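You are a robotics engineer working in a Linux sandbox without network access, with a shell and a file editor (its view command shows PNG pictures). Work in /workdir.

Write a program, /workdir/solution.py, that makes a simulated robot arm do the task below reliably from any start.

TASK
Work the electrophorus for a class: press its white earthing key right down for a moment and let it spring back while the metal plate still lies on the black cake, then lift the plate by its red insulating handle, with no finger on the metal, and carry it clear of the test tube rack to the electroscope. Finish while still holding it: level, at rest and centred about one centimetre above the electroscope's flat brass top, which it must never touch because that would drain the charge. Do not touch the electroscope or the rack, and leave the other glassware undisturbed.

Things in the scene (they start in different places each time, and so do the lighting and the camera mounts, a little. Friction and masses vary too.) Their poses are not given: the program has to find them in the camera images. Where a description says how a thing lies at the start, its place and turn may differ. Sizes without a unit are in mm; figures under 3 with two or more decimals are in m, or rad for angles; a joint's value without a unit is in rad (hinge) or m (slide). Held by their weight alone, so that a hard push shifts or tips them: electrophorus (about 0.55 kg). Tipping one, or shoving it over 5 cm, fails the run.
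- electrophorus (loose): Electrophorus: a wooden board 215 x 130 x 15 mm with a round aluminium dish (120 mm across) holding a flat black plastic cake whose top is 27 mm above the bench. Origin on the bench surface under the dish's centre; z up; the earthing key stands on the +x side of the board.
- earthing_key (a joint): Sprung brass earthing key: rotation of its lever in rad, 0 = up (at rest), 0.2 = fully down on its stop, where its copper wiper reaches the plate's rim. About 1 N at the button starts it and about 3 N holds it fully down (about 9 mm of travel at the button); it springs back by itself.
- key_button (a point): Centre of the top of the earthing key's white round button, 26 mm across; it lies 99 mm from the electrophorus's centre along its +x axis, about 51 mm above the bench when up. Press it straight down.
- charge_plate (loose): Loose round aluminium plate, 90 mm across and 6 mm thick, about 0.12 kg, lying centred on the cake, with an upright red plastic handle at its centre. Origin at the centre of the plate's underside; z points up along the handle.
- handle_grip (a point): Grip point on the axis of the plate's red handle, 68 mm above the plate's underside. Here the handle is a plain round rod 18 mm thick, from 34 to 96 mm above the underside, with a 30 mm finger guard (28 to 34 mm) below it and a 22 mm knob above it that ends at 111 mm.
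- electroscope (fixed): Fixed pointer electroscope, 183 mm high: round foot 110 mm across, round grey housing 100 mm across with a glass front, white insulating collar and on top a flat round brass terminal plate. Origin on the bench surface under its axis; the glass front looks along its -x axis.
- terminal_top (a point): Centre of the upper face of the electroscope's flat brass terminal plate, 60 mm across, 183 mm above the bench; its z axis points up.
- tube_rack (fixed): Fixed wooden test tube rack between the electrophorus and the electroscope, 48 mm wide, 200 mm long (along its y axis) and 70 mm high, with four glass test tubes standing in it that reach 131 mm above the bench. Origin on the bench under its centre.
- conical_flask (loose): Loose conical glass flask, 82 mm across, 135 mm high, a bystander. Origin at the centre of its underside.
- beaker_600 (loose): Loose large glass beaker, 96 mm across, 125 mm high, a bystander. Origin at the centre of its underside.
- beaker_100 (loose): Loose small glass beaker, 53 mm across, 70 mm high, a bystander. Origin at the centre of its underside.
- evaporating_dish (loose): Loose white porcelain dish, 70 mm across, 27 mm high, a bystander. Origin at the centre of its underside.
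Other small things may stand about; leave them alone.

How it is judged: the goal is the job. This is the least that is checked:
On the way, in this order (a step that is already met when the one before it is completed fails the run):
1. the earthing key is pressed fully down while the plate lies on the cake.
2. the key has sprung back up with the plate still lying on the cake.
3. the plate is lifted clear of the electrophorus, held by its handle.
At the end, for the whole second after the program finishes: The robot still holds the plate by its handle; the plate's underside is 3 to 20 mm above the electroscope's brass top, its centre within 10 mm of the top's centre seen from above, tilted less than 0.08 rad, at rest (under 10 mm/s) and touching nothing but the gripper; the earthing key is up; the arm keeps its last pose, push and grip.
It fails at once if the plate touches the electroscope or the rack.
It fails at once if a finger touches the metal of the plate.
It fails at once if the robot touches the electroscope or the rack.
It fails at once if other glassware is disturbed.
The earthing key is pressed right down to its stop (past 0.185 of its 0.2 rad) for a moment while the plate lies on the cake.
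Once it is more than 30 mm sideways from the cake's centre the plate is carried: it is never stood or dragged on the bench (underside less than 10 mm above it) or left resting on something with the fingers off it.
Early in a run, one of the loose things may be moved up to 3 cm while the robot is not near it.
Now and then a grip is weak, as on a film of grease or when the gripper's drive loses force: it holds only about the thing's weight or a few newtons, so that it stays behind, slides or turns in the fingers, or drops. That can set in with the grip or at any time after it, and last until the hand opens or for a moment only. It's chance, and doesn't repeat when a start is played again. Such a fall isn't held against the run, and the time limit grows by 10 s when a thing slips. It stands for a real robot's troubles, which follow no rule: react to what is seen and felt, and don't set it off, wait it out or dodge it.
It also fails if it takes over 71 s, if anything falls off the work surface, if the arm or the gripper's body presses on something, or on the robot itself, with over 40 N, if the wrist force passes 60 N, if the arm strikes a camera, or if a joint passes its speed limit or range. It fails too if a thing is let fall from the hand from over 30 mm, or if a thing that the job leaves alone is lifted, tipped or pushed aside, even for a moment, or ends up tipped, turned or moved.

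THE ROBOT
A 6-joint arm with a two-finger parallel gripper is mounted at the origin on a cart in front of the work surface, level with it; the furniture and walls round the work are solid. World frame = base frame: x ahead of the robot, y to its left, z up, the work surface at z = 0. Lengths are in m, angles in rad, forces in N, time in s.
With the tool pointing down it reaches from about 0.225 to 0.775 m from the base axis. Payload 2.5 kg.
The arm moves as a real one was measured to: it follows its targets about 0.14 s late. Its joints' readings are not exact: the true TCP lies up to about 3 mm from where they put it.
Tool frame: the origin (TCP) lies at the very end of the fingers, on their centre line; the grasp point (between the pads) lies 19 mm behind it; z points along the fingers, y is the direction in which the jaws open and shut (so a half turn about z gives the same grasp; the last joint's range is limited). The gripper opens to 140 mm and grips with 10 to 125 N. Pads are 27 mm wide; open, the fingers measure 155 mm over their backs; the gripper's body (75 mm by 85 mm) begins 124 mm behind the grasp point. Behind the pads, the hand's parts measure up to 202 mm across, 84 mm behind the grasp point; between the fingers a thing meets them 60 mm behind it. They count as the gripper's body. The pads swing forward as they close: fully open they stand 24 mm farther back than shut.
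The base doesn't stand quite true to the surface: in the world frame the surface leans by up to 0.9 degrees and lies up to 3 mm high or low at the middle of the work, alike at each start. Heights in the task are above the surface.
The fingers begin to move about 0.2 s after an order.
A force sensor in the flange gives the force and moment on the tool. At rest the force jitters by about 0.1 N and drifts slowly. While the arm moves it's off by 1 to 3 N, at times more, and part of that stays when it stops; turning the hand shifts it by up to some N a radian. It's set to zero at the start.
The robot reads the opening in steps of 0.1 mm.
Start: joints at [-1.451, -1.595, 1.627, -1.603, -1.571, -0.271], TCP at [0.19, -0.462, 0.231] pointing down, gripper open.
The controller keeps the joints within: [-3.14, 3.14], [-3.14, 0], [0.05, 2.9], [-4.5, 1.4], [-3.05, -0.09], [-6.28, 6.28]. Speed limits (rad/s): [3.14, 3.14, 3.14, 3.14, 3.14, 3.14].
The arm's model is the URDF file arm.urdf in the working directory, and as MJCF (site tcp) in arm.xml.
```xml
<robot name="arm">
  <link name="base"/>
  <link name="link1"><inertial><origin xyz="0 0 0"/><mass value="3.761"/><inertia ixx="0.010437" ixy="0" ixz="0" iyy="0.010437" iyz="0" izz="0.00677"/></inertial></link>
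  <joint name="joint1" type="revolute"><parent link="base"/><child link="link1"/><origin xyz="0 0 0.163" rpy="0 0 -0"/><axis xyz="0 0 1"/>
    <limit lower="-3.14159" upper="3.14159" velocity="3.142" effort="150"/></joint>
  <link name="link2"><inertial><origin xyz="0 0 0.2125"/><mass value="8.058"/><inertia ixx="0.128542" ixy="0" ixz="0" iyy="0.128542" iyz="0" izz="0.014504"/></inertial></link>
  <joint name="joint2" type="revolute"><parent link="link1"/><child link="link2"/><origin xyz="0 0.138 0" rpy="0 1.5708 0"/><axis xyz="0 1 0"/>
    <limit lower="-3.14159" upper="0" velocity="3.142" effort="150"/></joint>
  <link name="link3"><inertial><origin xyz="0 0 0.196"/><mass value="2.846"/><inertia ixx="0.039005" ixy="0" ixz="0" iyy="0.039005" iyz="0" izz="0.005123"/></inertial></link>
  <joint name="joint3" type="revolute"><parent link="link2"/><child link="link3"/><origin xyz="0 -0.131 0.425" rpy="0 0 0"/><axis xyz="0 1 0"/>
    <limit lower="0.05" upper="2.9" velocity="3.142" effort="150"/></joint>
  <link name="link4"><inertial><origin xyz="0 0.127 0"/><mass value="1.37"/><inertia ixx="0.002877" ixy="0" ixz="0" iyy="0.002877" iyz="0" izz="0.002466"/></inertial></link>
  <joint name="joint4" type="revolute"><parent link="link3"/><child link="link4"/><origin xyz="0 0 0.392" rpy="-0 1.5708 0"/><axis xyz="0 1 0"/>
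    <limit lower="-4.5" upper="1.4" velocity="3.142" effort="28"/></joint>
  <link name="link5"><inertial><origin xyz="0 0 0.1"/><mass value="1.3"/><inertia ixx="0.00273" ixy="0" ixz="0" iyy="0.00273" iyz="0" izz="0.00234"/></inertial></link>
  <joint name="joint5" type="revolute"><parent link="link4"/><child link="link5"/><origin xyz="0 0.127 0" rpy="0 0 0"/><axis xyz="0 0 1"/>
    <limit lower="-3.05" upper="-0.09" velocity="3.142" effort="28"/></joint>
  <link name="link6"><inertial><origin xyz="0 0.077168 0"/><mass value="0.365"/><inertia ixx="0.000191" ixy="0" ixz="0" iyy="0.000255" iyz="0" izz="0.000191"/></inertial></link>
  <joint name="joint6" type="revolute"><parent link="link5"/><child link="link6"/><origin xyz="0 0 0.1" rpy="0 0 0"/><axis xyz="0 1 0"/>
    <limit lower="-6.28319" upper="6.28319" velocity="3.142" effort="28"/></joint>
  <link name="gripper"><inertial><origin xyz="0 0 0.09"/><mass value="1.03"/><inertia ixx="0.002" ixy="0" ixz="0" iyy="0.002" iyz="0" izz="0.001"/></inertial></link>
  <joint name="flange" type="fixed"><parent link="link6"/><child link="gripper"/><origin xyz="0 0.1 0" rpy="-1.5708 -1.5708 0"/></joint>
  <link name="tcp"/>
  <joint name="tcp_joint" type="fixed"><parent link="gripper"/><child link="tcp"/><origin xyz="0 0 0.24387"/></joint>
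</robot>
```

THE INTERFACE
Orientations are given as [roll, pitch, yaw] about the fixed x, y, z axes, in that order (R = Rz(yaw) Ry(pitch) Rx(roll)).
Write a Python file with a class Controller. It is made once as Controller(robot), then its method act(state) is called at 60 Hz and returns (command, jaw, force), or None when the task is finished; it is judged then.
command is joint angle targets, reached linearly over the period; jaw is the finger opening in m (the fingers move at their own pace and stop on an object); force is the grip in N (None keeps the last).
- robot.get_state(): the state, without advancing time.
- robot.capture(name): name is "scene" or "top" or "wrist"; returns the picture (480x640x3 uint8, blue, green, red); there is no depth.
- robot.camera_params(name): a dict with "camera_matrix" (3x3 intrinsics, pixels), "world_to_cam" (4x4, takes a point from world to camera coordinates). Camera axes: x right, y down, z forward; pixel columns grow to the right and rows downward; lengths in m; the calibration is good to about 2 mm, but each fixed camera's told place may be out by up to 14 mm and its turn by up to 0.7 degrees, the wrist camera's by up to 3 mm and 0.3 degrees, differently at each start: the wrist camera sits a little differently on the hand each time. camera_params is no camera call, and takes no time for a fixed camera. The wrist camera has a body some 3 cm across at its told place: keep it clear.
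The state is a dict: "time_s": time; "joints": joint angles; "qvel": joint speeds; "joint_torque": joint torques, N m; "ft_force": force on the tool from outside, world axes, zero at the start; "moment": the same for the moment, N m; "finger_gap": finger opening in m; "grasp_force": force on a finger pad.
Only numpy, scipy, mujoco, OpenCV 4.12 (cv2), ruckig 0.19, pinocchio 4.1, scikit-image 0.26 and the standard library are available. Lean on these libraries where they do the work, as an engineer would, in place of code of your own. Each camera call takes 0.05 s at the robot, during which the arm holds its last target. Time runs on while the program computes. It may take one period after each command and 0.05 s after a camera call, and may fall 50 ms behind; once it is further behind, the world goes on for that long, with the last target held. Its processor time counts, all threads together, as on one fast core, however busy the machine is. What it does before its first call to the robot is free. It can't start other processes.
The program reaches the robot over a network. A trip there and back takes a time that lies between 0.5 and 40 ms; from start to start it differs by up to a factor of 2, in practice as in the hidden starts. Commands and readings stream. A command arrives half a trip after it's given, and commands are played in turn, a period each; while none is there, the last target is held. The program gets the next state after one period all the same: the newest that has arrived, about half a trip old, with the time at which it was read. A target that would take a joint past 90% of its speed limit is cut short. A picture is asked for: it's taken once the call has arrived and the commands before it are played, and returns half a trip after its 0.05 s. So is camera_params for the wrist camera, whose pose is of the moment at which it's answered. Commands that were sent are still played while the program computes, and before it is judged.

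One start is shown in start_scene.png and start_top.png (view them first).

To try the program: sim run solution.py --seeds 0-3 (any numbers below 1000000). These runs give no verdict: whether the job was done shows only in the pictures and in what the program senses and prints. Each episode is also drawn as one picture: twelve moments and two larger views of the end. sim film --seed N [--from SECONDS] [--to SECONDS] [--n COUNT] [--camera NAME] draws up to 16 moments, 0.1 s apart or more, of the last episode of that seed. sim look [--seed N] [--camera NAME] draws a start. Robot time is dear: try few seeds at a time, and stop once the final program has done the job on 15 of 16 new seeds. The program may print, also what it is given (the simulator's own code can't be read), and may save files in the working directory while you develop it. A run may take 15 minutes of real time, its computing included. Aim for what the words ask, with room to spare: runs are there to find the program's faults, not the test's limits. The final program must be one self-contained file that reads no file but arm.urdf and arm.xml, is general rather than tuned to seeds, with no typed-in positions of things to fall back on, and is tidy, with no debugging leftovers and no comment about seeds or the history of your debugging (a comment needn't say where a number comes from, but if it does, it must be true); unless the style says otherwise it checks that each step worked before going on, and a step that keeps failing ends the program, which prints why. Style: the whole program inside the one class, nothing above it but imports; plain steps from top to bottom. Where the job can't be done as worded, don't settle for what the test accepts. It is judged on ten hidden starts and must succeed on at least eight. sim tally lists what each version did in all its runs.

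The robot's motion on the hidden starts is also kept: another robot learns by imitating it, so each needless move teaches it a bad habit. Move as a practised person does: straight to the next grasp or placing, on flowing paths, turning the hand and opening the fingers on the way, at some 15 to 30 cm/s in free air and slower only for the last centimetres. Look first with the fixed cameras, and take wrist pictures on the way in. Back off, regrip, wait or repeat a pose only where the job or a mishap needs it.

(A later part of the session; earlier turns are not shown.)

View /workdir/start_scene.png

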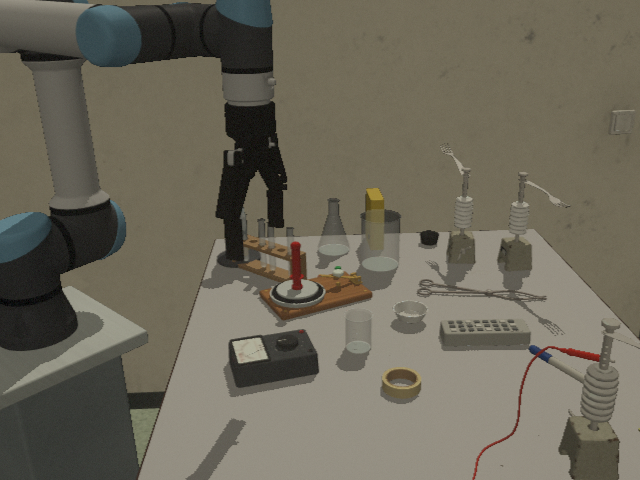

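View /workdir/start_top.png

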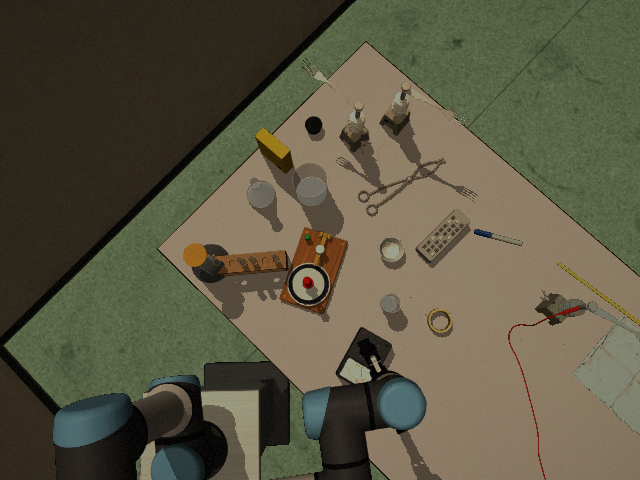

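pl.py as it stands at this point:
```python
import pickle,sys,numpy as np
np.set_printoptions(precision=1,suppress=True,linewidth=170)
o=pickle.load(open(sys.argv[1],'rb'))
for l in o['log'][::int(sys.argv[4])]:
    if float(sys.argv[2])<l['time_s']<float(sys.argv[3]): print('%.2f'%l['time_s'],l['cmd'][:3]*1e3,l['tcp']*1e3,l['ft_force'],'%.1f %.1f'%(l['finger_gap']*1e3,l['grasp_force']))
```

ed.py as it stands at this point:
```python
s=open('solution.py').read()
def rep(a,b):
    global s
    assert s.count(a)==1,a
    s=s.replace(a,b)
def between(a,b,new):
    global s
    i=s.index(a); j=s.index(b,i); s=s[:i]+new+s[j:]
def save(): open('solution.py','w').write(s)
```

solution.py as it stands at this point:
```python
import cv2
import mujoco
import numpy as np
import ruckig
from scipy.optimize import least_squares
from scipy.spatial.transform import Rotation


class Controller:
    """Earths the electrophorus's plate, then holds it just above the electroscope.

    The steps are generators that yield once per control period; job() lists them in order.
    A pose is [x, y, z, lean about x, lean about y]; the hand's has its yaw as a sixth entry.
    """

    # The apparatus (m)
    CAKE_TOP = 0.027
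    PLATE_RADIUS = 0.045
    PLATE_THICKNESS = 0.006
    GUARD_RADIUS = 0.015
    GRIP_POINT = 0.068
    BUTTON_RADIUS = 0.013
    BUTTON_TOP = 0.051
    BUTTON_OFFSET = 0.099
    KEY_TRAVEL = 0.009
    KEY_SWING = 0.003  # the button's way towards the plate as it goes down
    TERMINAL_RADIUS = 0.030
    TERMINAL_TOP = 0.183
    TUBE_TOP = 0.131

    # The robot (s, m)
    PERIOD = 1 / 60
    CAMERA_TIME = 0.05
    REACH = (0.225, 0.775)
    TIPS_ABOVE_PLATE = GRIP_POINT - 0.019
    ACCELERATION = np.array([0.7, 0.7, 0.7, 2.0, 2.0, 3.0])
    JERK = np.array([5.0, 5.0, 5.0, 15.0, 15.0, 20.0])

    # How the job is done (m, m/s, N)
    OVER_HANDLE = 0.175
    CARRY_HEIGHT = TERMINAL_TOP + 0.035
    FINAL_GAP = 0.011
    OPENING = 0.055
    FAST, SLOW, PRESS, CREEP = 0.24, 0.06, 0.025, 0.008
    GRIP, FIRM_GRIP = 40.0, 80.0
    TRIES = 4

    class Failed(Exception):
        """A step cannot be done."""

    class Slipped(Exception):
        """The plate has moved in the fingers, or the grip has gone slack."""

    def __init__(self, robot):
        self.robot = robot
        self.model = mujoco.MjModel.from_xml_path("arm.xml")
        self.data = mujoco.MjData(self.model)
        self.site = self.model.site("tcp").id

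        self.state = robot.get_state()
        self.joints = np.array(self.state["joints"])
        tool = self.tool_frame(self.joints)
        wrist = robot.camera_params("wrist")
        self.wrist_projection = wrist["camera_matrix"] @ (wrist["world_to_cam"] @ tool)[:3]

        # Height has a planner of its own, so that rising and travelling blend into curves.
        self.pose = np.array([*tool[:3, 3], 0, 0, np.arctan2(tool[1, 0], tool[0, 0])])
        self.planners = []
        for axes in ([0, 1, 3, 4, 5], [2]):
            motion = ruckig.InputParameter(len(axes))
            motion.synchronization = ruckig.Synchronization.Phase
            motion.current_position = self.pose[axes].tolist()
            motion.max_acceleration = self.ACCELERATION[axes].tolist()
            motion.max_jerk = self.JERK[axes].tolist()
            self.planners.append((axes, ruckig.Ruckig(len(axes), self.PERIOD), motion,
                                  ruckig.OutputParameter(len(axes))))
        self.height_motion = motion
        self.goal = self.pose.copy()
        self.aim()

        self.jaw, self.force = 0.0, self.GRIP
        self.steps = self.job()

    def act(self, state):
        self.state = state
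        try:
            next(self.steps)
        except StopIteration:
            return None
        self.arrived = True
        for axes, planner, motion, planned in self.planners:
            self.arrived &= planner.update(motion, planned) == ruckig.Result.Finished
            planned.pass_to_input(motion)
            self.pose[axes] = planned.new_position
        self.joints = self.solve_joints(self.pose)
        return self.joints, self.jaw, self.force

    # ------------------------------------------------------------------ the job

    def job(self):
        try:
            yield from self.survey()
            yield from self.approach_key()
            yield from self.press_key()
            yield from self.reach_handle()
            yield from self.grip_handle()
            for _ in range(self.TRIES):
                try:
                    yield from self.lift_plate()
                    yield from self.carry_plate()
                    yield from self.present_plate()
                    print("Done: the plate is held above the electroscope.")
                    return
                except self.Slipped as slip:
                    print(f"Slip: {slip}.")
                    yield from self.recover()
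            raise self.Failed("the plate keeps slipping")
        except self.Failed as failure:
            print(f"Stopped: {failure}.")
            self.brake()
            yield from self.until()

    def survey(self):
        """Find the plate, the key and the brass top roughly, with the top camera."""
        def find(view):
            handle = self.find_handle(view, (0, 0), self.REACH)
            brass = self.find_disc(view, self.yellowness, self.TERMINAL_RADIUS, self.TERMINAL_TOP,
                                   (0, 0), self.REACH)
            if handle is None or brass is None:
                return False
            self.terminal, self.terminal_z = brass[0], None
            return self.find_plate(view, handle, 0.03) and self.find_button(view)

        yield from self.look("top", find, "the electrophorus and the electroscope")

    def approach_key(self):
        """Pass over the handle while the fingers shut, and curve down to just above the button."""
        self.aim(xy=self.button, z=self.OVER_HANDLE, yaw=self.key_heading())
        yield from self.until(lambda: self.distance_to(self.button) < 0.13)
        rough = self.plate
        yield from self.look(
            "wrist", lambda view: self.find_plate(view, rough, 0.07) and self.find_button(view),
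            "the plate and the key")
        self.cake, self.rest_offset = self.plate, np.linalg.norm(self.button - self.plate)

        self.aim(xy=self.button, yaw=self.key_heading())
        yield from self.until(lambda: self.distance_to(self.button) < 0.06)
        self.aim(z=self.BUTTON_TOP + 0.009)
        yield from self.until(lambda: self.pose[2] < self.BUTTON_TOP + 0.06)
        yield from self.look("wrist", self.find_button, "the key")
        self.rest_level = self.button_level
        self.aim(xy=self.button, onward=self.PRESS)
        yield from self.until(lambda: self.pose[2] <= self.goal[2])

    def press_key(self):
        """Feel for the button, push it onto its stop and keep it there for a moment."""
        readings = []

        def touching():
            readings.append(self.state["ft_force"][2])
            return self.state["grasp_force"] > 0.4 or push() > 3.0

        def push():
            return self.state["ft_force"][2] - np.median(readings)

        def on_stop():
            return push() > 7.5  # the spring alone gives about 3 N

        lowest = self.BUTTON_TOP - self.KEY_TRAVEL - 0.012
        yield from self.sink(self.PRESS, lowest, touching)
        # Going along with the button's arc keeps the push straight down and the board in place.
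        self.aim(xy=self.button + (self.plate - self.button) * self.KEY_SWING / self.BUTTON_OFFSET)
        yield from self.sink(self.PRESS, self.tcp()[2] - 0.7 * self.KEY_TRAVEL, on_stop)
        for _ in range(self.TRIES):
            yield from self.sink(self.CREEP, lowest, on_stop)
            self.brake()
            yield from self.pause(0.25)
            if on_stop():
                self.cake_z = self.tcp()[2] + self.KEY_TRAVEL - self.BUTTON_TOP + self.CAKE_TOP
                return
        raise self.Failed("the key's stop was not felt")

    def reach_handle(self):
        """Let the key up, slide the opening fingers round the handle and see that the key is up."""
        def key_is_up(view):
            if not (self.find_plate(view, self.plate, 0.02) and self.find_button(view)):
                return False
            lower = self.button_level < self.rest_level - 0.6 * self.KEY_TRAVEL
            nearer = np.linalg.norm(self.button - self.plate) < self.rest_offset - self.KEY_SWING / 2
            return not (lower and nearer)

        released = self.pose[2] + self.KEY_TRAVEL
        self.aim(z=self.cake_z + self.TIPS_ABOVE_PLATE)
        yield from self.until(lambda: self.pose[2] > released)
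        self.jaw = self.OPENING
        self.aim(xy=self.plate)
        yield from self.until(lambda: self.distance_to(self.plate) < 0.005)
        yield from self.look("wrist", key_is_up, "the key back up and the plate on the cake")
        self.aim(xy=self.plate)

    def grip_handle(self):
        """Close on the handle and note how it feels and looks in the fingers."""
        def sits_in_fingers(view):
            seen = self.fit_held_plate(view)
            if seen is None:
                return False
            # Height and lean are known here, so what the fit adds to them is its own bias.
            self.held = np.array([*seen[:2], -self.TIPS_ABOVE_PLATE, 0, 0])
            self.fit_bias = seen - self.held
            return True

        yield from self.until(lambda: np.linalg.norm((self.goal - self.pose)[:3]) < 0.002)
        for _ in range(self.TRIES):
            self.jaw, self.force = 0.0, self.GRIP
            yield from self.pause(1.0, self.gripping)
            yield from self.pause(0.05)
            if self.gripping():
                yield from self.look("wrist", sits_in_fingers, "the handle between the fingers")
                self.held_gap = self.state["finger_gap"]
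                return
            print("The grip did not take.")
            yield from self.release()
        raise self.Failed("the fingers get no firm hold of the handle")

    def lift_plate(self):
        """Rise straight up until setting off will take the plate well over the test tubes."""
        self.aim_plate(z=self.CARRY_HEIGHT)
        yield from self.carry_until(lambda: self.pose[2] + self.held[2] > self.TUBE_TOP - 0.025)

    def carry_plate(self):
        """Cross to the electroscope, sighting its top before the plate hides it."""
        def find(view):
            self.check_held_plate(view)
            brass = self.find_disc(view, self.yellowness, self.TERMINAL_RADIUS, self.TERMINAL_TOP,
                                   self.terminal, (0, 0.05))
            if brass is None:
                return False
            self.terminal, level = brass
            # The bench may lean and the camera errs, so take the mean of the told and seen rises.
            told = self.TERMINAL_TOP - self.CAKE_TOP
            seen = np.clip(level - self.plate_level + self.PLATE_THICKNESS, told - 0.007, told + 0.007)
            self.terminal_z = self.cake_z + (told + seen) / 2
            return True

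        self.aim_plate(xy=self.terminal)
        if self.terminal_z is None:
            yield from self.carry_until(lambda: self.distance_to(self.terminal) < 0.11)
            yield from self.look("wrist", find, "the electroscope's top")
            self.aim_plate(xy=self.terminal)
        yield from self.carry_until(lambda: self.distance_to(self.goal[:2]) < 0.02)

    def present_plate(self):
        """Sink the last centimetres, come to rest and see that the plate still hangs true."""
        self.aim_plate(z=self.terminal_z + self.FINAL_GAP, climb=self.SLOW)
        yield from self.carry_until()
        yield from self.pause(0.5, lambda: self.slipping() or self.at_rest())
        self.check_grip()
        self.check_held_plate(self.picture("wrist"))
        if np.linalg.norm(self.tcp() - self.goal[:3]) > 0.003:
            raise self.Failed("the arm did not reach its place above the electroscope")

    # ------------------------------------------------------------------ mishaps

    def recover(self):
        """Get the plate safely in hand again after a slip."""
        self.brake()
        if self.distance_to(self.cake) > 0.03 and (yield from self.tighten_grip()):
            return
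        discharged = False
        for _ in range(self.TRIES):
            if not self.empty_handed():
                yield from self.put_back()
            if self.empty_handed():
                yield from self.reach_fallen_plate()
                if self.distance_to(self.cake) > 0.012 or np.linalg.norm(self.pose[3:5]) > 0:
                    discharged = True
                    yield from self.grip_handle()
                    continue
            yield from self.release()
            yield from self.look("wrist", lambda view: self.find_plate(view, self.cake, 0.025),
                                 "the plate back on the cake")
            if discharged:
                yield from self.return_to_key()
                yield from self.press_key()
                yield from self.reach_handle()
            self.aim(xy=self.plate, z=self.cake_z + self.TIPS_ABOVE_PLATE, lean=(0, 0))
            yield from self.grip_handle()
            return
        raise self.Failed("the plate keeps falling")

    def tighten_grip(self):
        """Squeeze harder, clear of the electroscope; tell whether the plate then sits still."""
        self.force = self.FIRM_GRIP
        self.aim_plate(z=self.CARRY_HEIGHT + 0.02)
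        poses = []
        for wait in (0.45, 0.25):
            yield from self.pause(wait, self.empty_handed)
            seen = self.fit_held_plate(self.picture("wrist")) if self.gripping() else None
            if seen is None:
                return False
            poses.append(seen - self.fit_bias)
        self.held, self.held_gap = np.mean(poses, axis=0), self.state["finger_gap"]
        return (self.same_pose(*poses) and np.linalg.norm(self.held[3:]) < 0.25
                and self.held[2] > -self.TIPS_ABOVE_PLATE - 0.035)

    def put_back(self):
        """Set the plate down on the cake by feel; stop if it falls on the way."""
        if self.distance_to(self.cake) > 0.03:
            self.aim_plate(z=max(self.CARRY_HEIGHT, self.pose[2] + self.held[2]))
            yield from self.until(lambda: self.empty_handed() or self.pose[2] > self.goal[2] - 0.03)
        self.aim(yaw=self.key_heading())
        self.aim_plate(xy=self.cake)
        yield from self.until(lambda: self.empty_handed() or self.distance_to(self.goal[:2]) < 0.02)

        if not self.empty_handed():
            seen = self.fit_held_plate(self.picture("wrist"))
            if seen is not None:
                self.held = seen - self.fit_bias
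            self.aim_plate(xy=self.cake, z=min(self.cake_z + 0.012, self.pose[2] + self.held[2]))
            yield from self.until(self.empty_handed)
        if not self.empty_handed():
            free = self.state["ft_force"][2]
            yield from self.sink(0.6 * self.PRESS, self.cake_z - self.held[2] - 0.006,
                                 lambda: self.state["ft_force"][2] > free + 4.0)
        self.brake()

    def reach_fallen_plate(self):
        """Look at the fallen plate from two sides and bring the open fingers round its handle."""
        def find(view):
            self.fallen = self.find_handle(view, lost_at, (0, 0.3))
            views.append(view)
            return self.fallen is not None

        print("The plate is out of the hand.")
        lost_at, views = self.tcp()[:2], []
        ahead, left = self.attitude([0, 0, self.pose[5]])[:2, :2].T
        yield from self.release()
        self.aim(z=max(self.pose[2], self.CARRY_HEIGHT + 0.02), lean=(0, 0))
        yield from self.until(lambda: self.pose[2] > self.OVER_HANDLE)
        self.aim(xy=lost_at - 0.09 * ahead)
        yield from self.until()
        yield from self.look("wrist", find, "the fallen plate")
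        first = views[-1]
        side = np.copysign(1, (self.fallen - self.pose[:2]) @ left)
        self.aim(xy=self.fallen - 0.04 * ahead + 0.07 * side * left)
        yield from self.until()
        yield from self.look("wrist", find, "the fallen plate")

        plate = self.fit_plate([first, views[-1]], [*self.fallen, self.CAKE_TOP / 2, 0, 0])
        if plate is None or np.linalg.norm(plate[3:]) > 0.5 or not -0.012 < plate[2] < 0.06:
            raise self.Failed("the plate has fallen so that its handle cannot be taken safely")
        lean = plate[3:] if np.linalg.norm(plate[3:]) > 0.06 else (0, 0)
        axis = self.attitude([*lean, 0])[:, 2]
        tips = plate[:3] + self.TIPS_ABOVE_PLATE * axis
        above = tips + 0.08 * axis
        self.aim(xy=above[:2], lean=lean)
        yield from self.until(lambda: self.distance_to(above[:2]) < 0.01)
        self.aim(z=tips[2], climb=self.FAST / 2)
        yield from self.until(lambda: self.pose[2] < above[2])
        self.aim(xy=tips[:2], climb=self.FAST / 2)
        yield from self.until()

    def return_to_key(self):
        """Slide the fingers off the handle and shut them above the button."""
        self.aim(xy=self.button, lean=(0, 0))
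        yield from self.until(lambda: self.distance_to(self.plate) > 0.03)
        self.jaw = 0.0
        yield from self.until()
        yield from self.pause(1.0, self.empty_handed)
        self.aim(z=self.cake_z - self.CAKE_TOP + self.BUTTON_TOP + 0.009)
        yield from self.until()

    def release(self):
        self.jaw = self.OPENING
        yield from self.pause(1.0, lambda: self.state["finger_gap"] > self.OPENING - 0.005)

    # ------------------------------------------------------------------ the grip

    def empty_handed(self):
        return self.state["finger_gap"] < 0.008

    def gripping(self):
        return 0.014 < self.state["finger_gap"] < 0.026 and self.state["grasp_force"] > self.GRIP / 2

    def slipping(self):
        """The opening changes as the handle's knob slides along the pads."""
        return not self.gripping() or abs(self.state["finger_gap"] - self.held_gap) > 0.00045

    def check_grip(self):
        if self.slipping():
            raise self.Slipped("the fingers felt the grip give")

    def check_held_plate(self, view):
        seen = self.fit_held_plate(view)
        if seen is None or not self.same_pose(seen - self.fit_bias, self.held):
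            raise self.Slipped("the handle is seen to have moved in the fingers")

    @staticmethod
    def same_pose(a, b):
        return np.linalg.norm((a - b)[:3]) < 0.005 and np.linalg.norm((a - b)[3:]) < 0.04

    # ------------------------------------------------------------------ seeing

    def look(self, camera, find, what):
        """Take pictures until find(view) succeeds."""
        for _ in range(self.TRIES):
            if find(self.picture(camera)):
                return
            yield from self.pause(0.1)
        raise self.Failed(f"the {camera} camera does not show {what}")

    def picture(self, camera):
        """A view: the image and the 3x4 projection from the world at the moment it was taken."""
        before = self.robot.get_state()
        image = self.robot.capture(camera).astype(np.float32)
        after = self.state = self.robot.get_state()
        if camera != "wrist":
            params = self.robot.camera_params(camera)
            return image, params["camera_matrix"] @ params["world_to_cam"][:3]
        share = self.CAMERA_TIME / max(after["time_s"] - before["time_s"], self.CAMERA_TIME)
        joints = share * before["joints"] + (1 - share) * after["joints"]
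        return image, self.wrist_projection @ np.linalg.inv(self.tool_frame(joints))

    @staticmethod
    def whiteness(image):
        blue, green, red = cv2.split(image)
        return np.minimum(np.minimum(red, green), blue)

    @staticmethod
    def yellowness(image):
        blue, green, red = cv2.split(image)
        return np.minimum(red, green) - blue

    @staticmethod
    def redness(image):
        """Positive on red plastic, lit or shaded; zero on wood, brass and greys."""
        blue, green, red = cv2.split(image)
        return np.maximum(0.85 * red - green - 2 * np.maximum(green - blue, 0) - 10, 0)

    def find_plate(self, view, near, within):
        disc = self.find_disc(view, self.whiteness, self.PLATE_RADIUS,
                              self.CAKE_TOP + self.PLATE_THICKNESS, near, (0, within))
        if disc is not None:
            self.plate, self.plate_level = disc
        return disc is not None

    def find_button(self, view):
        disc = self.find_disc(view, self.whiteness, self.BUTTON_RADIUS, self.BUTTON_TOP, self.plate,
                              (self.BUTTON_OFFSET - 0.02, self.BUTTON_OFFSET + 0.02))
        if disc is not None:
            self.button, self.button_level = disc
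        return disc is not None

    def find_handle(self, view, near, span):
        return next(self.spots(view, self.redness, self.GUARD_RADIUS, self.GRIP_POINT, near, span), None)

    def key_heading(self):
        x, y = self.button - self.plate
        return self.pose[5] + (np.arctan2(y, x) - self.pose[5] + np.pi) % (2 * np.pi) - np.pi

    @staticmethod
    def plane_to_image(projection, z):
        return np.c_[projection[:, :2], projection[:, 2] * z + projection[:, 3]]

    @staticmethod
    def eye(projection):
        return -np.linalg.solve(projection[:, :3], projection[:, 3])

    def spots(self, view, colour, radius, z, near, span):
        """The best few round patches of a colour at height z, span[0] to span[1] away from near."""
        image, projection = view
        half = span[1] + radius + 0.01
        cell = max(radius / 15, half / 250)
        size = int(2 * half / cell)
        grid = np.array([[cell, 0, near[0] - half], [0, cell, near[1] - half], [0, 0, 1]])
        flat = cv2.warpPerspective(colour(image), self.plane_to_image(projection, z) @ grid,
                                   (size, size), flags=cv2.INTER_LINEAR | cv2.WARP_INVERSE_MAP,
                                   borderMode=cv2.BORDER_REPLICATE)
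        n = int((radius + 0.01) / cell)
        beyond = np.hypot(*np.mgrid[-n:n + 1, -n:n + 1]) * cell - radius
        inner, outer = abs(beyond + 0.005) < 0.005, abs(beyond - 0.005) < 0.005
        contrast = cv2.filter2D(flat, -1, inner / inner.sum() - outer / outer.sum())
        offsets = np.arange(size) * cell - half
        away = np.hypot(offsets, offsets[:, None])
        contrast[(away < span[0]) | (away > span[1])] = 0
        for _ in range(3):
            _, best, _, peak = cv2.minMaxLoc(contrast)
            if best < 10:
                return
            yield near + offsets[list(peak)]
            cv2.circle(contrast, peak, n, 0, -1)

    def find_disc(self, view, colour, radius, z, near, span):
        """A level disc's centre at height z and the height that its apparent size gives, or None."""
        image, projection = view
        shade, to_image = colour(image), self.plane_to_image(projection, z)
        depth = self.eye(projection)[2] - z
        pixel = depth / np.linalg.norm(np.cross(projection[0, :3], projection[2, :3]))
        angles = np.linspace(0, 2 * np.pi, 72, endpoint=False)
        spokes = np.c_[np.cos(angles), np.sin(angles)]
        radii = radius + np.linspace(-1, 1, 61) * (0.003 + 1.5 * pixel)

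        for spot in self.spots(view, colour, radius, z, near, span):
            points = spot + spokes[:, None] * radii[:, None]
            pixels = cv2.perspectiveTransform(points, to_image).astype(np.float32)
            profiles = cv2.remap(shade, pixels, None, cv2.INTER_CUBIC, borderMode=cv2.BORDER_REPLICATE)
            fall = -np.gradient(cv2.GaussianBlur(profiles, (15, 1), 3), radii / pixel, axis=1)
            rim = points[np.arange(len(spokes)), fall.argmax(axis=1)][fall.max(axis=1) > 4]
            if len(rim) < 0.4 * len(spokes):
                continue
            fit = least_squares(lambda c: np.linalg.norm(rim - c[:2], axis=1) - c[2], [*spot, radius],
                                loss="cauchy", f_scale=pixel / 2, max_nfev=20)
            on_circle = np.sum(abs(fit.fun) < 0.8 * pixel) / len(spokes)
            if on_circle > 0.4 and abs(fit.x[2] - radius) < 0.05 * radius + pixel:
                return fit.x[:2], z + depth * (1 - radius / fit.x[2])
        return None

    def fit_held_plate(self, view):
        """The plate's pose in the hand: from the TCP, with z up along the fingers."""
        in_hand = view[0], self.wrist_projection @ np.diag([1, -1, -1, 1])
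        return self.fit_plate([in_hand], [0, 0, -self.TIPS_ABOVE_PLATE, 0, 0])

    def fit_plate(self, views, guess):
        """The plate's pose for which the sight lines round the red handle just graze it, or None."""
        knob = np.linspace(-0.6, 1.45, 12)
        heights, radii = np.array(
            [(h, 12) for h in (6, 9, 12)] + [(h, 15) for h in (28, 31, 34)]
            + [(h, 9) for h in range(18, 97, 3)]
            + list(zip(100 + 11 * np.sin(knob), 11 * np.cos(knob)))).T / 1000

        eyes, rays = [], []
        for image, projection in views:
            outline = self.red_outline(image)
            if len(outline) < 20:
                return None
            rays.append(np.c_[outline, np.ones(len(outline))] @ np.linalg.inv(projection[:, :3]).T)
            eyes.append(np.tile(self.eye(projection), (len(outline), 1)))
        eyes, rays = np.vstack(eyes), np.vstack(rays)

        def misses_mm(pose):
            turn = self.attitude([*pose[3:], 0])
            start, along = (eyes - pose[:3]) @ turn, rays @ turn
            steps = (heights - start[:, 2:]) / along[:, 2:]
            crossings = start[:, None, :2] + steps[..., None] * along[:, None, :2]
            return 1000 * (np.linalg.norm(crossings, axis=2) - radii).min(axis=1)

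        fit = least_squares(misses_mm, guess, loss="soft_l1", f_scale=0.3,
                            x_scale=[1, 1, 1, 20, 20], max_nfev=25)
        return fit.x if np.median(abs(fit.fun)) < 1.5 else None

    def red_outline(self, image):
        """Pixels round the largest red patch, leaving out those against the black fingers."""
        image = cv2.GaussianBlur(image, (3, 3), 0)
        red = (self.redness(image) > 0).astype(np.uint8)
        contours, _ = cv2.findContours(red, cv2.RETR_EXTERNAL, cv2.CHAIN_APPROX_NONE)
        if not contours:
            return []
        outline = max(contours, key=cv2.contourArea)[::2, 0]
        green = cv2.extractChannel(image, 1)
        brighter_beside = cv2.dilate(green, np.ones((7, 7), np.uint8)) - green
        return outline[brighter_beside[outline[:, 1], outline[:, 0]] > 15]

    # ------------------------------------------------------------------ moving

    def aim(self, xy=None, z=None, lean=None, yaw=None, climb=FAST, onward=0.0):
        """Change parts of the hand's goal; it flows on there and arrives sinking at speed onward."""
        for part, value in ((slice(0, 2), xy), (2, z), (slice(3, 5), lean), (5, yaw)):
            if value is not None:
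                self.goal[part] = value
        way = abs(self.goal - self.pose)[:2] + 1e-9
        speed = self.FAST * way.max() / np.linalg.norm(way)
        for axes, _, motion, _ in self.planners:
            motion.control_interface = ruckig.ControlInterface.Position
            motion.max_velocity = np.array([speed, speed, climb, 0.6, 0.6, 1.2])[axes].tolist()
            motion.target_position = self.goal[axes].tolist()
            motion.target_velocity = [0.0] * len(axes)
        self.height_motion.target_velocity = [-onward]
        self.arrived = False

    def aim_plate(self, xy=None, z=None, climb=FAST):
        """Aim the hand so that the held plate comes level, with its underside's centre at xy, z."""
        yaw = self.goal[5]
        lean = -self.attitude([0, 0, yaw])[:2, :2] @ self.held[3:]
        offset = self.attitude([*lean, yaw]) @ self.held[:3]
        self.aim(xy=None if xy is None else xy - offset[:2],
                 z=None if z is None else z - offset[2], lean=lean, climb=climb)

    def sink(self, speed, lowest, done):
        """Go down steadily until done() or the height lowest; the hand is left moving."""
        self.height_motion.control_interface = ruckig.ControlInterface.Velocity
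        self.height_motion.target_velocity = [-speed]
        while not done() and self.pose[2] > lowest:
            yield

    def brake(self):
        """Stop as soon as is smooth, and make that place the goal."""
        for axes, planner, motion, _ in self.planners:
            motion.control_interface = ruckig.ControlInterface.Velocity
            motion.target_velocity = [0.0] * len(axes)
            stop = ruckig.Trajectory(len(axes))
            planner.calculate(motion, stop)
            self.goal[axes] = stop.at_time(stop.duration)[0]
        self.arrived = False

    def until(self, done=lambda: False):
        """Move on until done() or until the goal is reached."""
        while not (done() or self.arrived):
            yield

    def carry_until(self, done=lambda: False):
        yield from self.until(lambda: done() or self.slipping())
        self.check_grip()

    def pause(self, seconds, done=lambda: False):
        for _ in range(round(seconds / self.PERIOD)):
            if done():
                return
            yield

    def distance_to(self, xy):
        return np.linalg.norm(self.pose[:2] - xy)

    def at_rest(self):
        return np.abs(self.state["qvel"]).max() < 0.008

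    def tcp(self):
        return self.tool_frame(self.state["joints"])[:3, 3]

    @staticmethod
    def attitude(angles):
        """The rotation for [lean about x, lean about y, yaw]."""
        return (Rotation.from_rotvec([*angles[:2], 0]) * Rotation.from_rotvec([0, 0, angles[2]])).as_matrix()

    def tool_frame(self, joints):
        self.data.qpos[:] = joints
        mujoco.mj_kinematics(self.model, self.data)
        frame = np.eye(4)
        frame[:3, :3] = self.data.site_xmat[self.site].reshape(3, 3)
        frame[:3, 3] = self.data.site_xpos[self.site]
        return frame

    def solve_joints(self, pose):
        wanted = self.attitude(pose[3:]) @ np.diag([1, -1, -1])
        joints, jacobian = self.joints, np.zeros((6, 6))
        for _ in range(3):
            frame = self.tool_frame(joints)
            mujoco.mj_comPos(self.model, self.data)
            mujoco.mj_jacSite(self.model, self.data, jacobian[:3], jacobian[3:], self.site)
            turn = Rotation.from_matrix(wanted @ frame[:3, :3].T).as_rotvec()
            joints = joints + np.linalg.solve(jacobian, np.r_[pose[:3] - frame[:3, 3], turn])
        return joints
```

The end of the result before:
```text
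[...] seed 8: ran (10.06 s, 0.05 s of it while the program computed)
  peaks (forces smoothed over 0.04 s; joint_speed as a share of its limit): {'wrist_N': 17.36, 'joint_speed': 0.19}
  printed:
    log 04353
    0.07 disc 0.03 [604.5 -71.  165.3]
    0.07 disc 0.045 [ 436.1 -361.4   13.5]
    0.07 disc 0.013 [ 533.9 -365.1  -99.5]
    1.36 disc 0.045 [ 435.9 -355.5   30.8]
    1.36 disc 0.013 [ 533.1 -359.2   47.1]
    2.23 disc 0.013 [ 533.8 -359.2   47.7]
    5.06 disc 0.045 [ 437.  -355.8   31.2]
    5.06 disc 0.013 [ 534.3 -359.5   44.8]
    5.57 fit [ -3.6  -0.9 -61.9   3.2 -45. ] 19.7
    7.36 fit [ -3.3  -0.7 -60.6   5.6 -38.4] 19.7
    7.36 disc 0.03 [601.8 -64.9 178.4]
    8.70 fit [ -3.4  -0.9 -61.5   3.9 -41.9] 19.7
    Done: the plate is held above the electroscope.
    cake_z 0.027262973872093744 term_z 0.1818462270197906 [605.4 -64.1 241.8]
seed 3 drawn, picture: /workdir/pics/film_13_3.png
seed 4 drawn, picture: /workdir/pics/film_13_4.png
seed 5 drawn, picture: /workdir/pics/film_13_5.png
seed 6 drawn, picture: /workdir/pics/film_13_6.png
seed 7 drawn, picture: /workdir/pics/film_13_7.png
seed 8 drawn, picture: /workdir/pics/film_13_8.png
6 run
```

```bash
cd /workdir; python3 pl.py d/69378.pkl 1.9 5.8 3; cat > ends.py <<'E'
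import pickle,sys,cv2,numpy as np
V=[]
for t in sys.argv[1:]:
    o=pickle.load(open(f'd/{t}.pkl','rb')); p=o['pics'][-1]; h=p['P']@np.r_[o['end'][0],.215,1]; c=h[:2]/h[2]
    v=cv2.warpAffine(p['im'],np.float32([[7,0,200-7*c[0]],[0,7,240-7*c[1]]]),(400,480),flags=cv2.INTER_CUBIC); v=cv2.convertScaleAbs(v,alpha=1.5)
    cv2.putText(v,t,(5,25),0,.8,(0,255,255),2); V.append(v)
while len(V)%4: V.append(0*V[0])
cv2.imwrite('m.png',np.vstack([np.hstack(V[i:i+4]) for i in range(0,len(V),4)]))
E
python3 ends.py 70216 38588 16358 69378 66422 85762 74313 04353
```

View /workdir/m.png

View /workdir/pics/film_13_8.png

```text
1.91 [ 522.7 -367.8  165.1] [ 493.4 -375.2  174.2] [ 4.5 -2.   0.4] 0.0 0.0
1.96 [ 528.  -365.6  158.5] [ 503.5 -373.   172.4] [ 3.2 -2.3  2. ] 0.0 0.0
2.01 [ 531.6 -363.5  150.2] [ 512.3 -370.8  169.2] [ 3.6 -2.9  2.4] 0.0 0.0
2.06 [ 533.6 -361.9  140.1] [ 519.5 -368.6  164.5] [ 5.2 -1.7  2.7] 0.0 0.0
2.11 [ 534.3 -361.2  128.9] [ 525.2 -366.4  158. ] [ 3.6 -2.   2. ] 0.0 0.0
2.16 [ 534.4 -361.1  117. ] [ 529.2 -364.5  150.1] [ 3.1 -1.4  2.1] 0.0 0.0
2.21 [ 534.4 -361.1  105.2] [ 533.4 -362.   126.6] [ 3.3 -1.2  2.3] 0.0 0.0
2.33 [ 534.6 -361.2   94. ] [ 533.7 -361.3  118.2] [ 3.  -1.2 -0.7] 0.0 0.0
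2.38 [ 535.3 -361.5   84.1] [ 534.1 -361.3  111.8] [ 4.8 -2.3  0.9] 0.0 0.0
2.42 [ 536.1 -361.8   75.9] [ 534.6 -361.4  104. ] [ 3.9 -2.5  1. ] 0.0 0.0
2.48 [ 536.3 -361.9   69.5] [ 535.  -361.5   95.2] [ 4.  -2.6  0.9] 0.0 0.0
2.52 [ 536.3 -361.9   64.8] [ 535.4 -361.6   86.5] [ 3.4 -2.1  0.3] 0.0 0.0
2.58 [ 536.3 -361.9   61.8] [ 535.8 -361.7   78.7] [ 4.2 -2.1 -0.5] 0.0 0.0
2.62 [ 536.3 -361.9   60.5] [ 536.  -361.8   72.3] [ 3.7 -2.1  0.4] 0.0 0.0
2.67 [ 536.3 -361.9   60.5] [ 536.1 -361.7   67.4] [ 4.1 -2.1  0.3] 0.0 0.0
2.73 [ 536.3 -361.9   61.1] [ 536.1 -361.8   64.1] [ 3.4 -1.4 -0.3] 0.0 0.0
2.77 [ 536.3 -361.9   61.6] [ 536.2 -361.8   62.3] [ 3.3 -1.8  0. ] 0.0 0.0
2.83 [ 536.3 -361.9   61.5] [ 536.2 -361.8   61.5] [ 4.  -1.6  0.5] 0.0 0.0
2.88 [ 536.3 -361.9   60.6] [ 536.2 -361.9   61.5] [ 4.  -1.9  0.5] 0.0 0.0
2.92 [ 536.3 -361.9   59.3] [ 536.3 -361.9   61.5] [ 4.1 -1.4  1.1] 0.0 0.0
2.98 [ 536.3 -361.9   58.1] [ 536.4 -362.    61.1] [ 4.1 -1.3  0.6] 0.0 0.0
3.02 [ 536.3 -361.9   56.8] [ 536.4 -362.    60.4] [ 3.6 -2.2  0.7] 0.0 0.0
3.08 [ 536.3 -361.9   55.6] [ 536.4 -362.    59.4] [ 4.  -1.9  0.5] 0.0 0.0
3.12 [ 536.3 -361.9   54.3] [ 536.3 -362.    58.2] [ 3.7 -1.4  1. ] 0.0 0.0
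3.17 [ 536.3 -361.9   53.1] [ 536.3 -362.    57. ] [ 3.8 -1.7  0.9] 0.0 0.0
3.23 [ 536.3 -361.9   51.8] [ 536.3 -362.    55.8] [ 4.6 -1.7  0.4] 0.0 0.0
3.27 [ 536.3 -361.9   50.6] [ 536.3 -361.9   54.5] [ 4.6 -1.9  0.7] 0.0 0.0
3.33 [ 536.3 -361.9   49.3] [ 536.3 -362.    53.3] [ 4.7 -2.2  1.3] 0.0 0.0
3.38 [ 536.3 -361.9   48.1] [ 536.3 -361.9   52. ] [ 4.8 -1.4  0.9] 0.0 0.0
3.42 [ 536.3 -361.9   46.8] [ 536.3 -361.9   50.8] [ 2.3 -1.   3.4] 0.0 1.6
3.48 [ 535.8 -361.8   45.6] [ 536.1 -361.9   49.6] [ 1.9 -1.   3.4] 0.0 1.5
3.52 [ 534.9 -361.4   44.3] [ 536.1 -361.9   48.4] [ 1.5 -1.   3.8] 0.0 1.6
3.58 [ 533.9 -361.    43.3] [ 535.8 -361.9   47.2] [ 2.2 -1.1  4.2] 0.0 1.6
3.62 [ 533.5 -360.9   42.8] [ 535.3 -361.7   45.9] [ 1.6 -0.5  3.7] 0.0 1.7
3.67 [ 533.5 -360.9   42.4] [ 534.7 -361.4   44.9] [ 2.5 -1.2  2.6] 0.0 1.4
3.73 [ 533.5 -360.9   42. ] [ 534.3 -361.3   44.1] [ 4.  -2.2  3.4] 0.0 1.2
3.77 [ 533.5 -360.9   41.6] [ 534.  -361.1   43.4] [ 3.8 -1.8  3.7] 0.0 1.7
3.83 [ 533.5 -360.9   41.2] [ 533.9 -361.2   43. ] [ 3.4 -1.1  7.5] 0.0 3.4
3.88 [ 533.5 -360.9   40.9] [ 533.9 -361.2   42.8] [ 2.2  0.1 10. ] 0.0 4.9
3.92 [ 533.5 -360.9   40.9] [ 533.9 -361.2   42.6] [ 1.2  0.8 12.9] 0.0 6.3
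3.98 [ 533.5 -360.9   40.9] [ 533.8 -361.2   42.4] [ 0.2  1.1 15.3] 0.0 7.4
4.03 [ 533.5 -360.9   40.9] [ 533.8 -361.2   42.3] [-0.3  1.7 16.3] 0.0 8.0
4.08 [ 533.5 -360.9   40.9] [ 533.8 -361.2   42.3] [-0.5  1.9 16.8] 0.0 8.2
4.12 [ 533.5 -360.9   41. ] [ 533.8 -361.3   42.3] [-0.6  2.1 17.1] 0.0 8.3
4.17 [ 533.5 -360.9   41.7] [ 533.8 -361.2   42.3] [-0.7  2.  17.2] 0.0 8.3
4.22 [ 533.5 -360.9   43.7] [ 533.9 -361.2   42.3] [ 0.1  1.7 16.3] 0.0 7.9
4.28 [ 533.5 -360.9   47.3] [ 533.9 -361.2   42.6] [ 1.6  0.6 11.7] 0.0 5.9
4.33 [ 533.5 -360.9   52.3] [ 533.8 -361.1   43.4] [ 5.3 -2.7  2.3] 0.0 1.4
4.38 [ 533.3 -360.8   57.9] [ 533.7 -361.    45. ] [ 4.6 -2.4 -0.3] -0.0 0.4
4.42 [ 532.2 -360.4   63.7] [ 533.5 -360.8   48.1] [ 4.6 -2.3 -0.6] -0.0 0.1
4.47 [ 529.7 -359.4   68.8] [ 533.3 -360.7   52.3] [ 3.7 -1.7 -1.5] -0.0 0.0
4.53 [ 525.4 -357.8   72.8] [ 532.7 -360.6   57.3] [ 4.7 -1.7 -0.9] -0.0 0.0
4.58 [ 519.4 -355.6   75.1] [ 531.3 -360.1   62.4] [ 4.8 -0.8 -0.7] 7.9 0.0
4.62 [ 511.6 -352.7   76.1] [ 528.7 -359.1   67.1] [ 5.3 -2.2 -0.3] 20.3 0.0
4.67 [ 502.4 -349.2   76.3] [ 524.6 -357.7   70.8] [ 6.2 -2.   0.2] 32.7 0.0
4.72 [ 492.3 -345.4   76.3] [ 518.8 -355.5   73.4] [ 6.1 -2.8  0.2] 45.3 0.0
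4.78 [ 482.  -341.6   76.3] [ 511.5 -352.8   74.8] [ 5.8 -3.   1.2] 54.4 0.0
4.83 [ 472.1 -337.8   76.3] [ 502.9 -349.6   75.6] [ 5.7 -2.3  2.1] 55.0 0.0
4.88 [ 463.2 -334.5   76.3] [ 493.5 -346.    76. ] [ 5.6 -0.3  1.7] 55.0 0.0
4.92 [ 455.8 -331.7   76.3] [ 483.8 -342.5   76.2] [ 3.9 -1.5  0.6] 55.0 0.0
4.97 [ 450.2 -329.6   76.3] [ 474.5 -339.    76.4] [ 3.3 -1.9 -0.2] 55.0 0.0
5.03 [ 446.4 -328.2   76.3] [ 456.9 -332.3   76.5] [ 3.5 -1.1 -0.3] 55.0 0.0
5.14 [ 444.3 -327.6   76.3] [ 452.5 -330.6   76.5] [ 3.6 -0.6 -0.4] 55.0 0.0
5.19 [ 443.6 -327.6   76.3] [ 449.5 -329.4   76.4] [ 3.8 -2.  -0.2] 55.0 0.0
5.24 [ 443.8 -327.6   76.3] [ 447.2 -328.6   76.4] [ 4.6 -1.9 -0.7] 55.0 0.0
5.29 [ 444.1 -327.7   76.3] [ 445.5 -328.1   76.3] [ 4.  -2.   0.7] 55.0 0.0
5.34 [ 444.2 -327.8   76.3] [ 444.7 -327.9   76.4] [ 3.8 -2.4  0.1] 54.1 0.0
5.39 [ 444.2 -327.8   76.3] [ 444.4 -327.8   76.3] [ 3.8 -2.1  0.1] 43.0 0.0
5.44 [ 444.2 -327.8   76.3] [ 444.3 -327.8   76.3] [ 4.1 -2.   0.1] 30.6 0.0
5.49 [ 444.2 -327.8   76.3] [ 444.3 -327.8   76.3] [ 4.6 -1.9  1.7] 19.8 39.0
5.54 [ 444.2 -327.8   76.3] [ 444.3 -327.8   76.3] [ 4.5 -1.9  1.3] 19.7 38.8
5.65 [ 444.2 -327.8   76.5] [ 444.3 -327.8   76.4] [ 4.7 -1.8  1.2] 19.7 38.8
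5.70 [ 444.2 -327.8   77.6] [ 444.3 -327.8   76.4] [ 4.7 -2.1  0.9] 19.7 38.8
5.75 [ 444.2 -327.8   80.1] [ 444.2 -327.7   76.4] [ 4.4 -1.9 -1.6] 19.7 38.8
```

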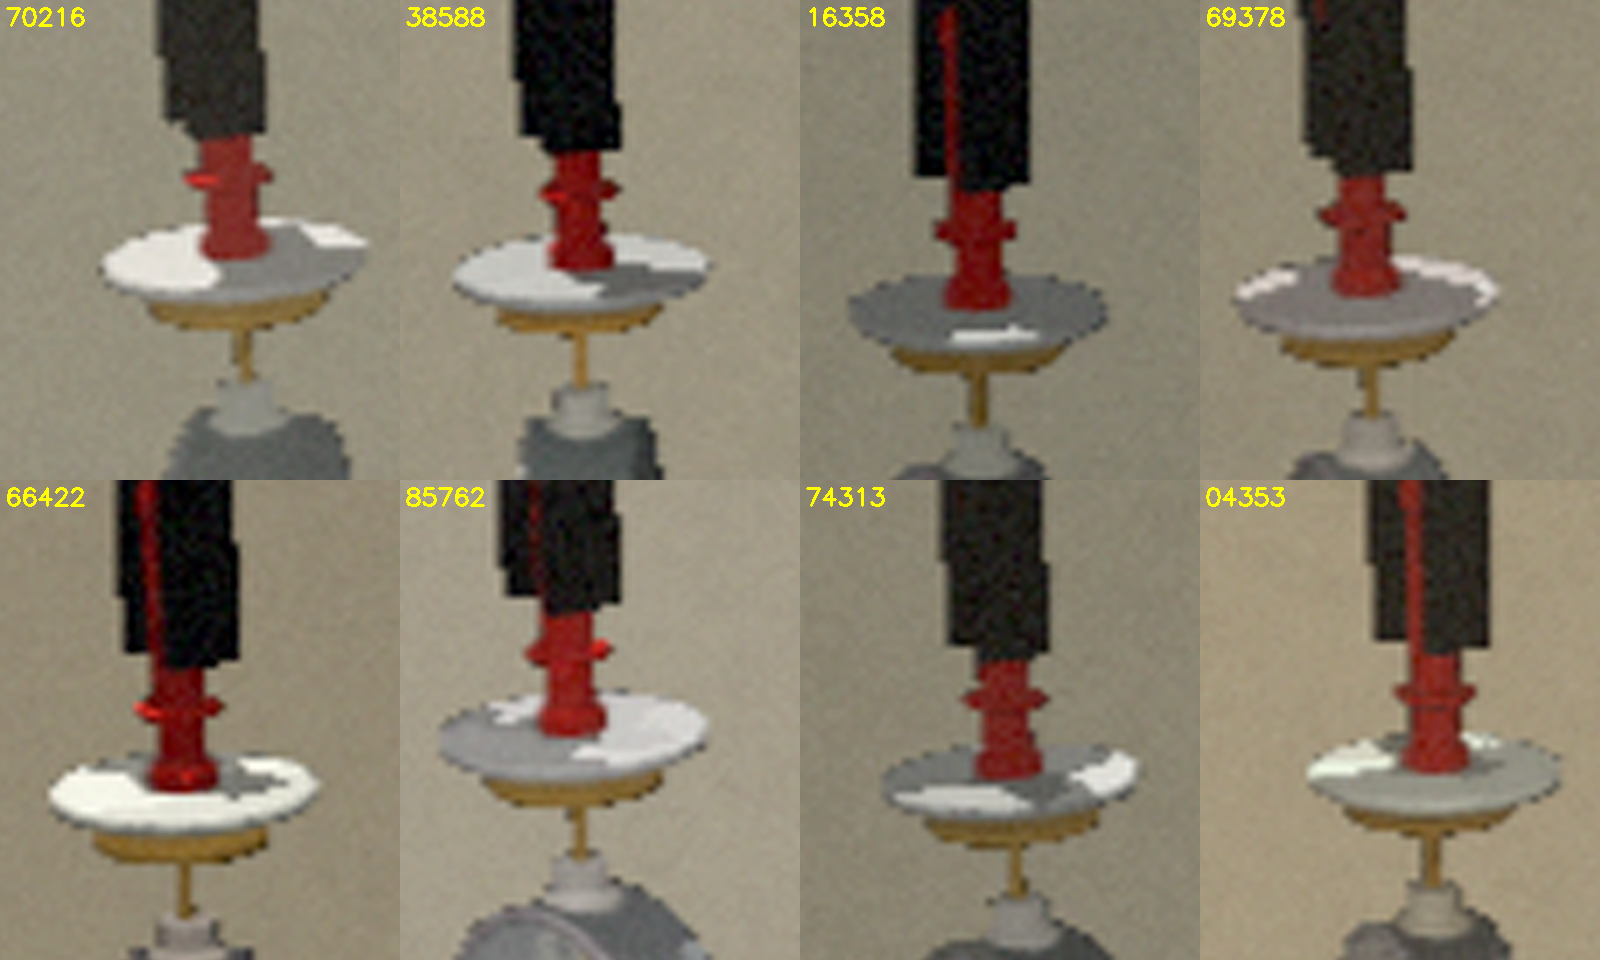

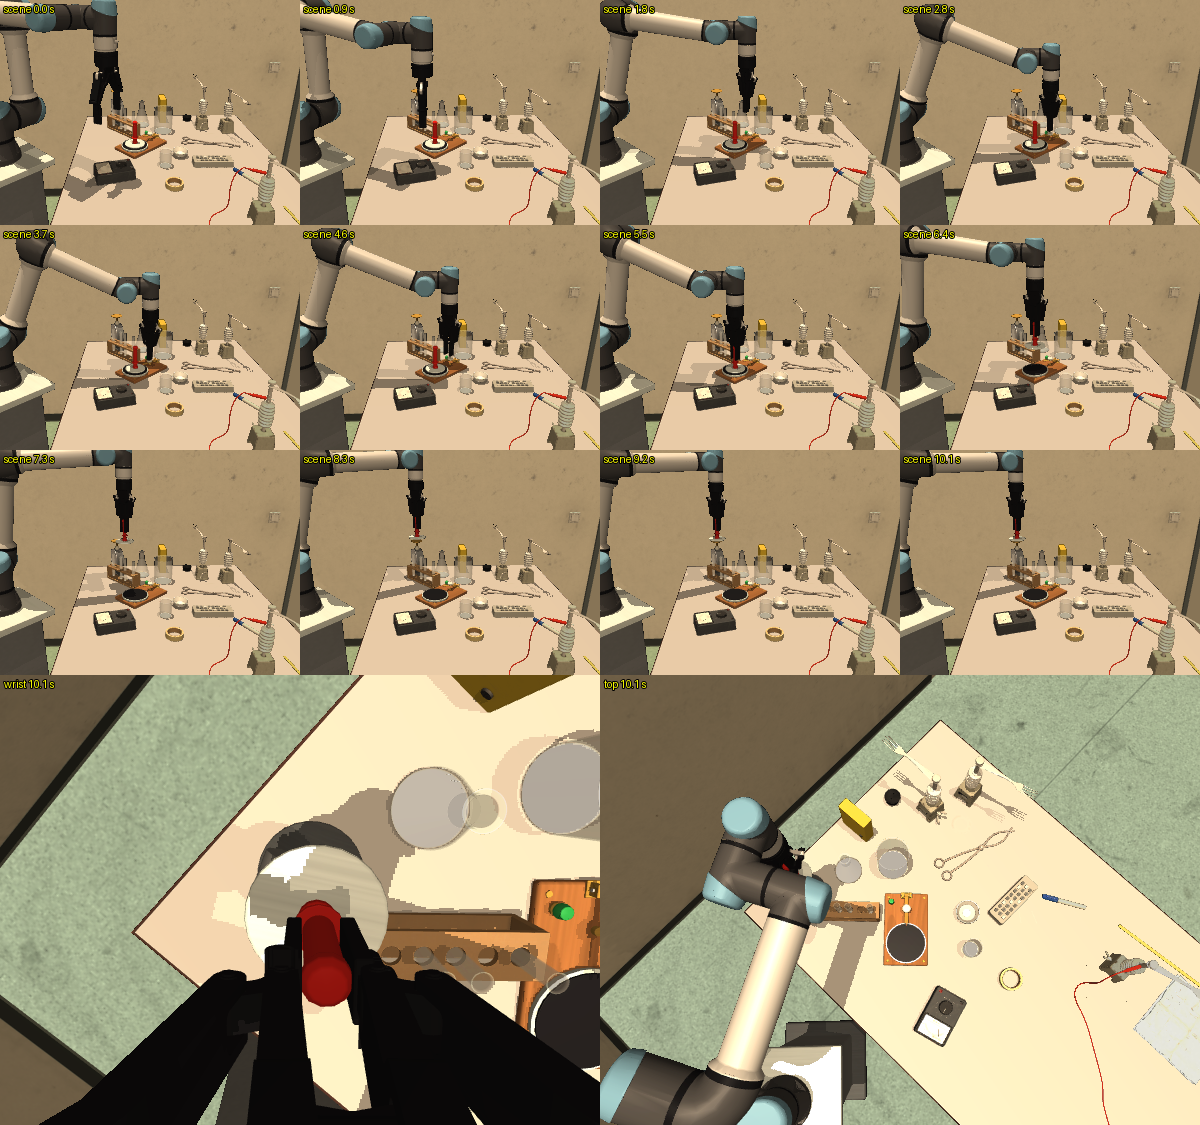

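```bash
cd /workdir; python3 - <<'E'
from ed import *
rep("        self.aim(z=self.BUTTON_TOP + 0.009)\n","        self.aim(z=self.BUTTON_TOP + 0.008, onward=self.PRESS)\n")
rep("0.025, 0.008","0.025, 0.006")
save()
E
cat > summ.py <<'E'
import sys,re,pickle,numpy as np
for b in sys.stdin.read().split('seed ')[1:]:
    m=re.search(r'log (\d+)',b)
    if not m: 
        if 'drawn' not in b: print(b)
        continue
    if 'Slip' in b or 'Done' not in b or 'None' in b or 'not take' in b or ': ran' not in b: print(b); continue
    L=pickle.load(open(f'd/{m[1]}.pkl','rb'))['log']; g=np.array([l['grasp_force'] for l in L]); k=np.argmax(g>30)+4
    gap=np.array([l['finger_gap'] for l in L[k:]])*1e3
    print(b.split('\n')[0],m[1],re.search(r'\{.*\}',b)[0],'pad %.1f gap %.2f-%.2f'%(g[k:].min(),gap.min(),gap.max()),b.strip().split('\n')[-1].split(' [')[-1])
E
cat solution.py wrap.txt > dev.py; sim run dev.py --seeds 9-18 | tee r1.txt | python3 summ.py
```

```text
9: ran (10.02 s, 0.05 s of it while the program computed) 18332 {'wrist_N': 14.48, 'joint_speed': 0.19} pad 38.8 gap 19.67-19.67 528.   -6.9 243.8]
10: ran (10.01 s, 0.05 s of it while the program computed) 71865 {'wrist_N': 14.83, 'joint_speed': 0.2} pad 38.8 gap 19.67-19.80 520.8 -23.1 243. ]
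11: ran (12.4 s, 0.06 s of it while the program computed)
  peaks (forces smoothed over 0.04 s; joint_speed as a share of its limit): {'wrist_N': 16.2, 'joint_speed': 0.2}
  printed:
    log 20818
    0.07 disc 0.03 [513.2  -6.8 161.3]
    0.07 disc 0.045 [ 351.9 -323.6    7.3]
    0.07 disc 0.013 [ 443.6 -361.2  -96.8]
    1.02 disc 0.045 [ 366.  -323.9   32.1]
    1.02 disc 0.013 [ 457.9 -360.7   47.6]
    1.96 disc 0.013 [ 458.7 -363.7   41.4]
    4.59 disc 0.045 [ 367.2 -325.4   32.4]
    4.59 disc 0.013 [ 458.4 -363.9   43.8]
    5.10 fit [ -1.9  -1.6 -54.9  14.2 -18. ] 19.7
    Slip: the fingers felt the grip give.
    5.32 fit [ -2.1  -2.1 -57.6  11.3 -29. ] 20.7
    7.06 disc 0.045 [ 369.7 -325.3   28.4]
    7.72 fit [ -2.5  -1.5 -52.7  13.5 -13.4] 19.7
    9.61 fit [ -2.3  -1.4 -52.4  13.4 -17.1] 19.7
    9.61 disc 0.03 [527.3  -7.2 173.3]
    11.03 fit [ -2.1  -1.4 -51.3  11.1 -13.1] 19.7
    Done: the plate is held above the electroscope.
    cake_z 0.026414716129140998 term_z 0.17984109848023064 [530.1  -6.8 239.8]

12: ran (9.92 s, 0.06 s of it while the program computed) 76213 {'wrist_N': 13.63, 'joint_speed': 0.19} pad 38.8 gap 19.67-19.67 473.4 -61.2 243. ]
13: ran (9.82 s, 0.05 s of it while the program computed) 18869 {'wrist_N': 14.38, 'joint_speed': 0.19} pad 38.8 gap 19.67-19.67 581.  -45.  243.4]
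14: ran (9.8 s, 0.06 s of it while the program computed) 64494 {'wrist_N': 14.39, 'joint_speed': 0.19} pad 38.8 gap 19.67-19.67 493.4 -68.6 243.4]
15: ran (10.25 s, 0.05 s of it while the program computed)
  peaks (forces smoothed over 0.04 s; joint_speed as a share of its limit): {'wrist_N': 13.36, 'joint_speed': 0.19}
  printed:
    log 92699
    0.07 disc 0.03 [554.5 -77.4 167.9]
    0.07 disc 0.045 [ 450.9 -418.1   -0.5]
    0.07 disc 0.013 [ 548.1 -426.2  -76.8]
    1.39 disc 0.045 None
    1.55 disc 0.045 [ 453.5 -423.3   31.8]
    1.55 disc 0.013 [ 551.  -431.6   51.7]
    2.33 disc 0.013 [ 550.2 -432.3   42. ]
    4.93 disc 0.045 [ 449.8 -423.8   36.6]
    4.93 disc 0.013 [ 547.8 -432.8   51.8]
    5.59 fit [  0.3   1.2 -54.2   3.3 -20.4] 19.7
    7.54 fit [  0.1   0.9 -55.7   1.1 -24. ] 19.7
    7.54 disc 0.03 [554.5 -79.6 177.8]
    8.89 fit [ -0.    0.7 -56.5  -1.1 -28. ] 19.7
    Done: the plate is held above the electroscope.
    cake_z 0.02719273225816087 term_z 0.17969273225816088 [554.  -80.8 239.7]

16: ran (9.79 s, 0.05 s of it while the program computed) 02963 {'wrist_N': 13.67, 'joint_speed': 0.19} pad 38.8 gap 19.67-19.67 502.4 -51.2 243.9]
17: ran (9.87 s, 0.06 s of it while the program computed) 78904 {'wrist_N': 14.03, 'joint_speed': 0.19} pad 38.8 gap 19.67-19.80 573.2 -58.8 243.7]
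18: ran (9.82 s, 0.06 s of it while the program computed) 93406 {'wrist_N': 14.42, 'joint_speed': 0.2} pad 38.8 gap 19.67-19.67 586.2 -51.  241.6]
```

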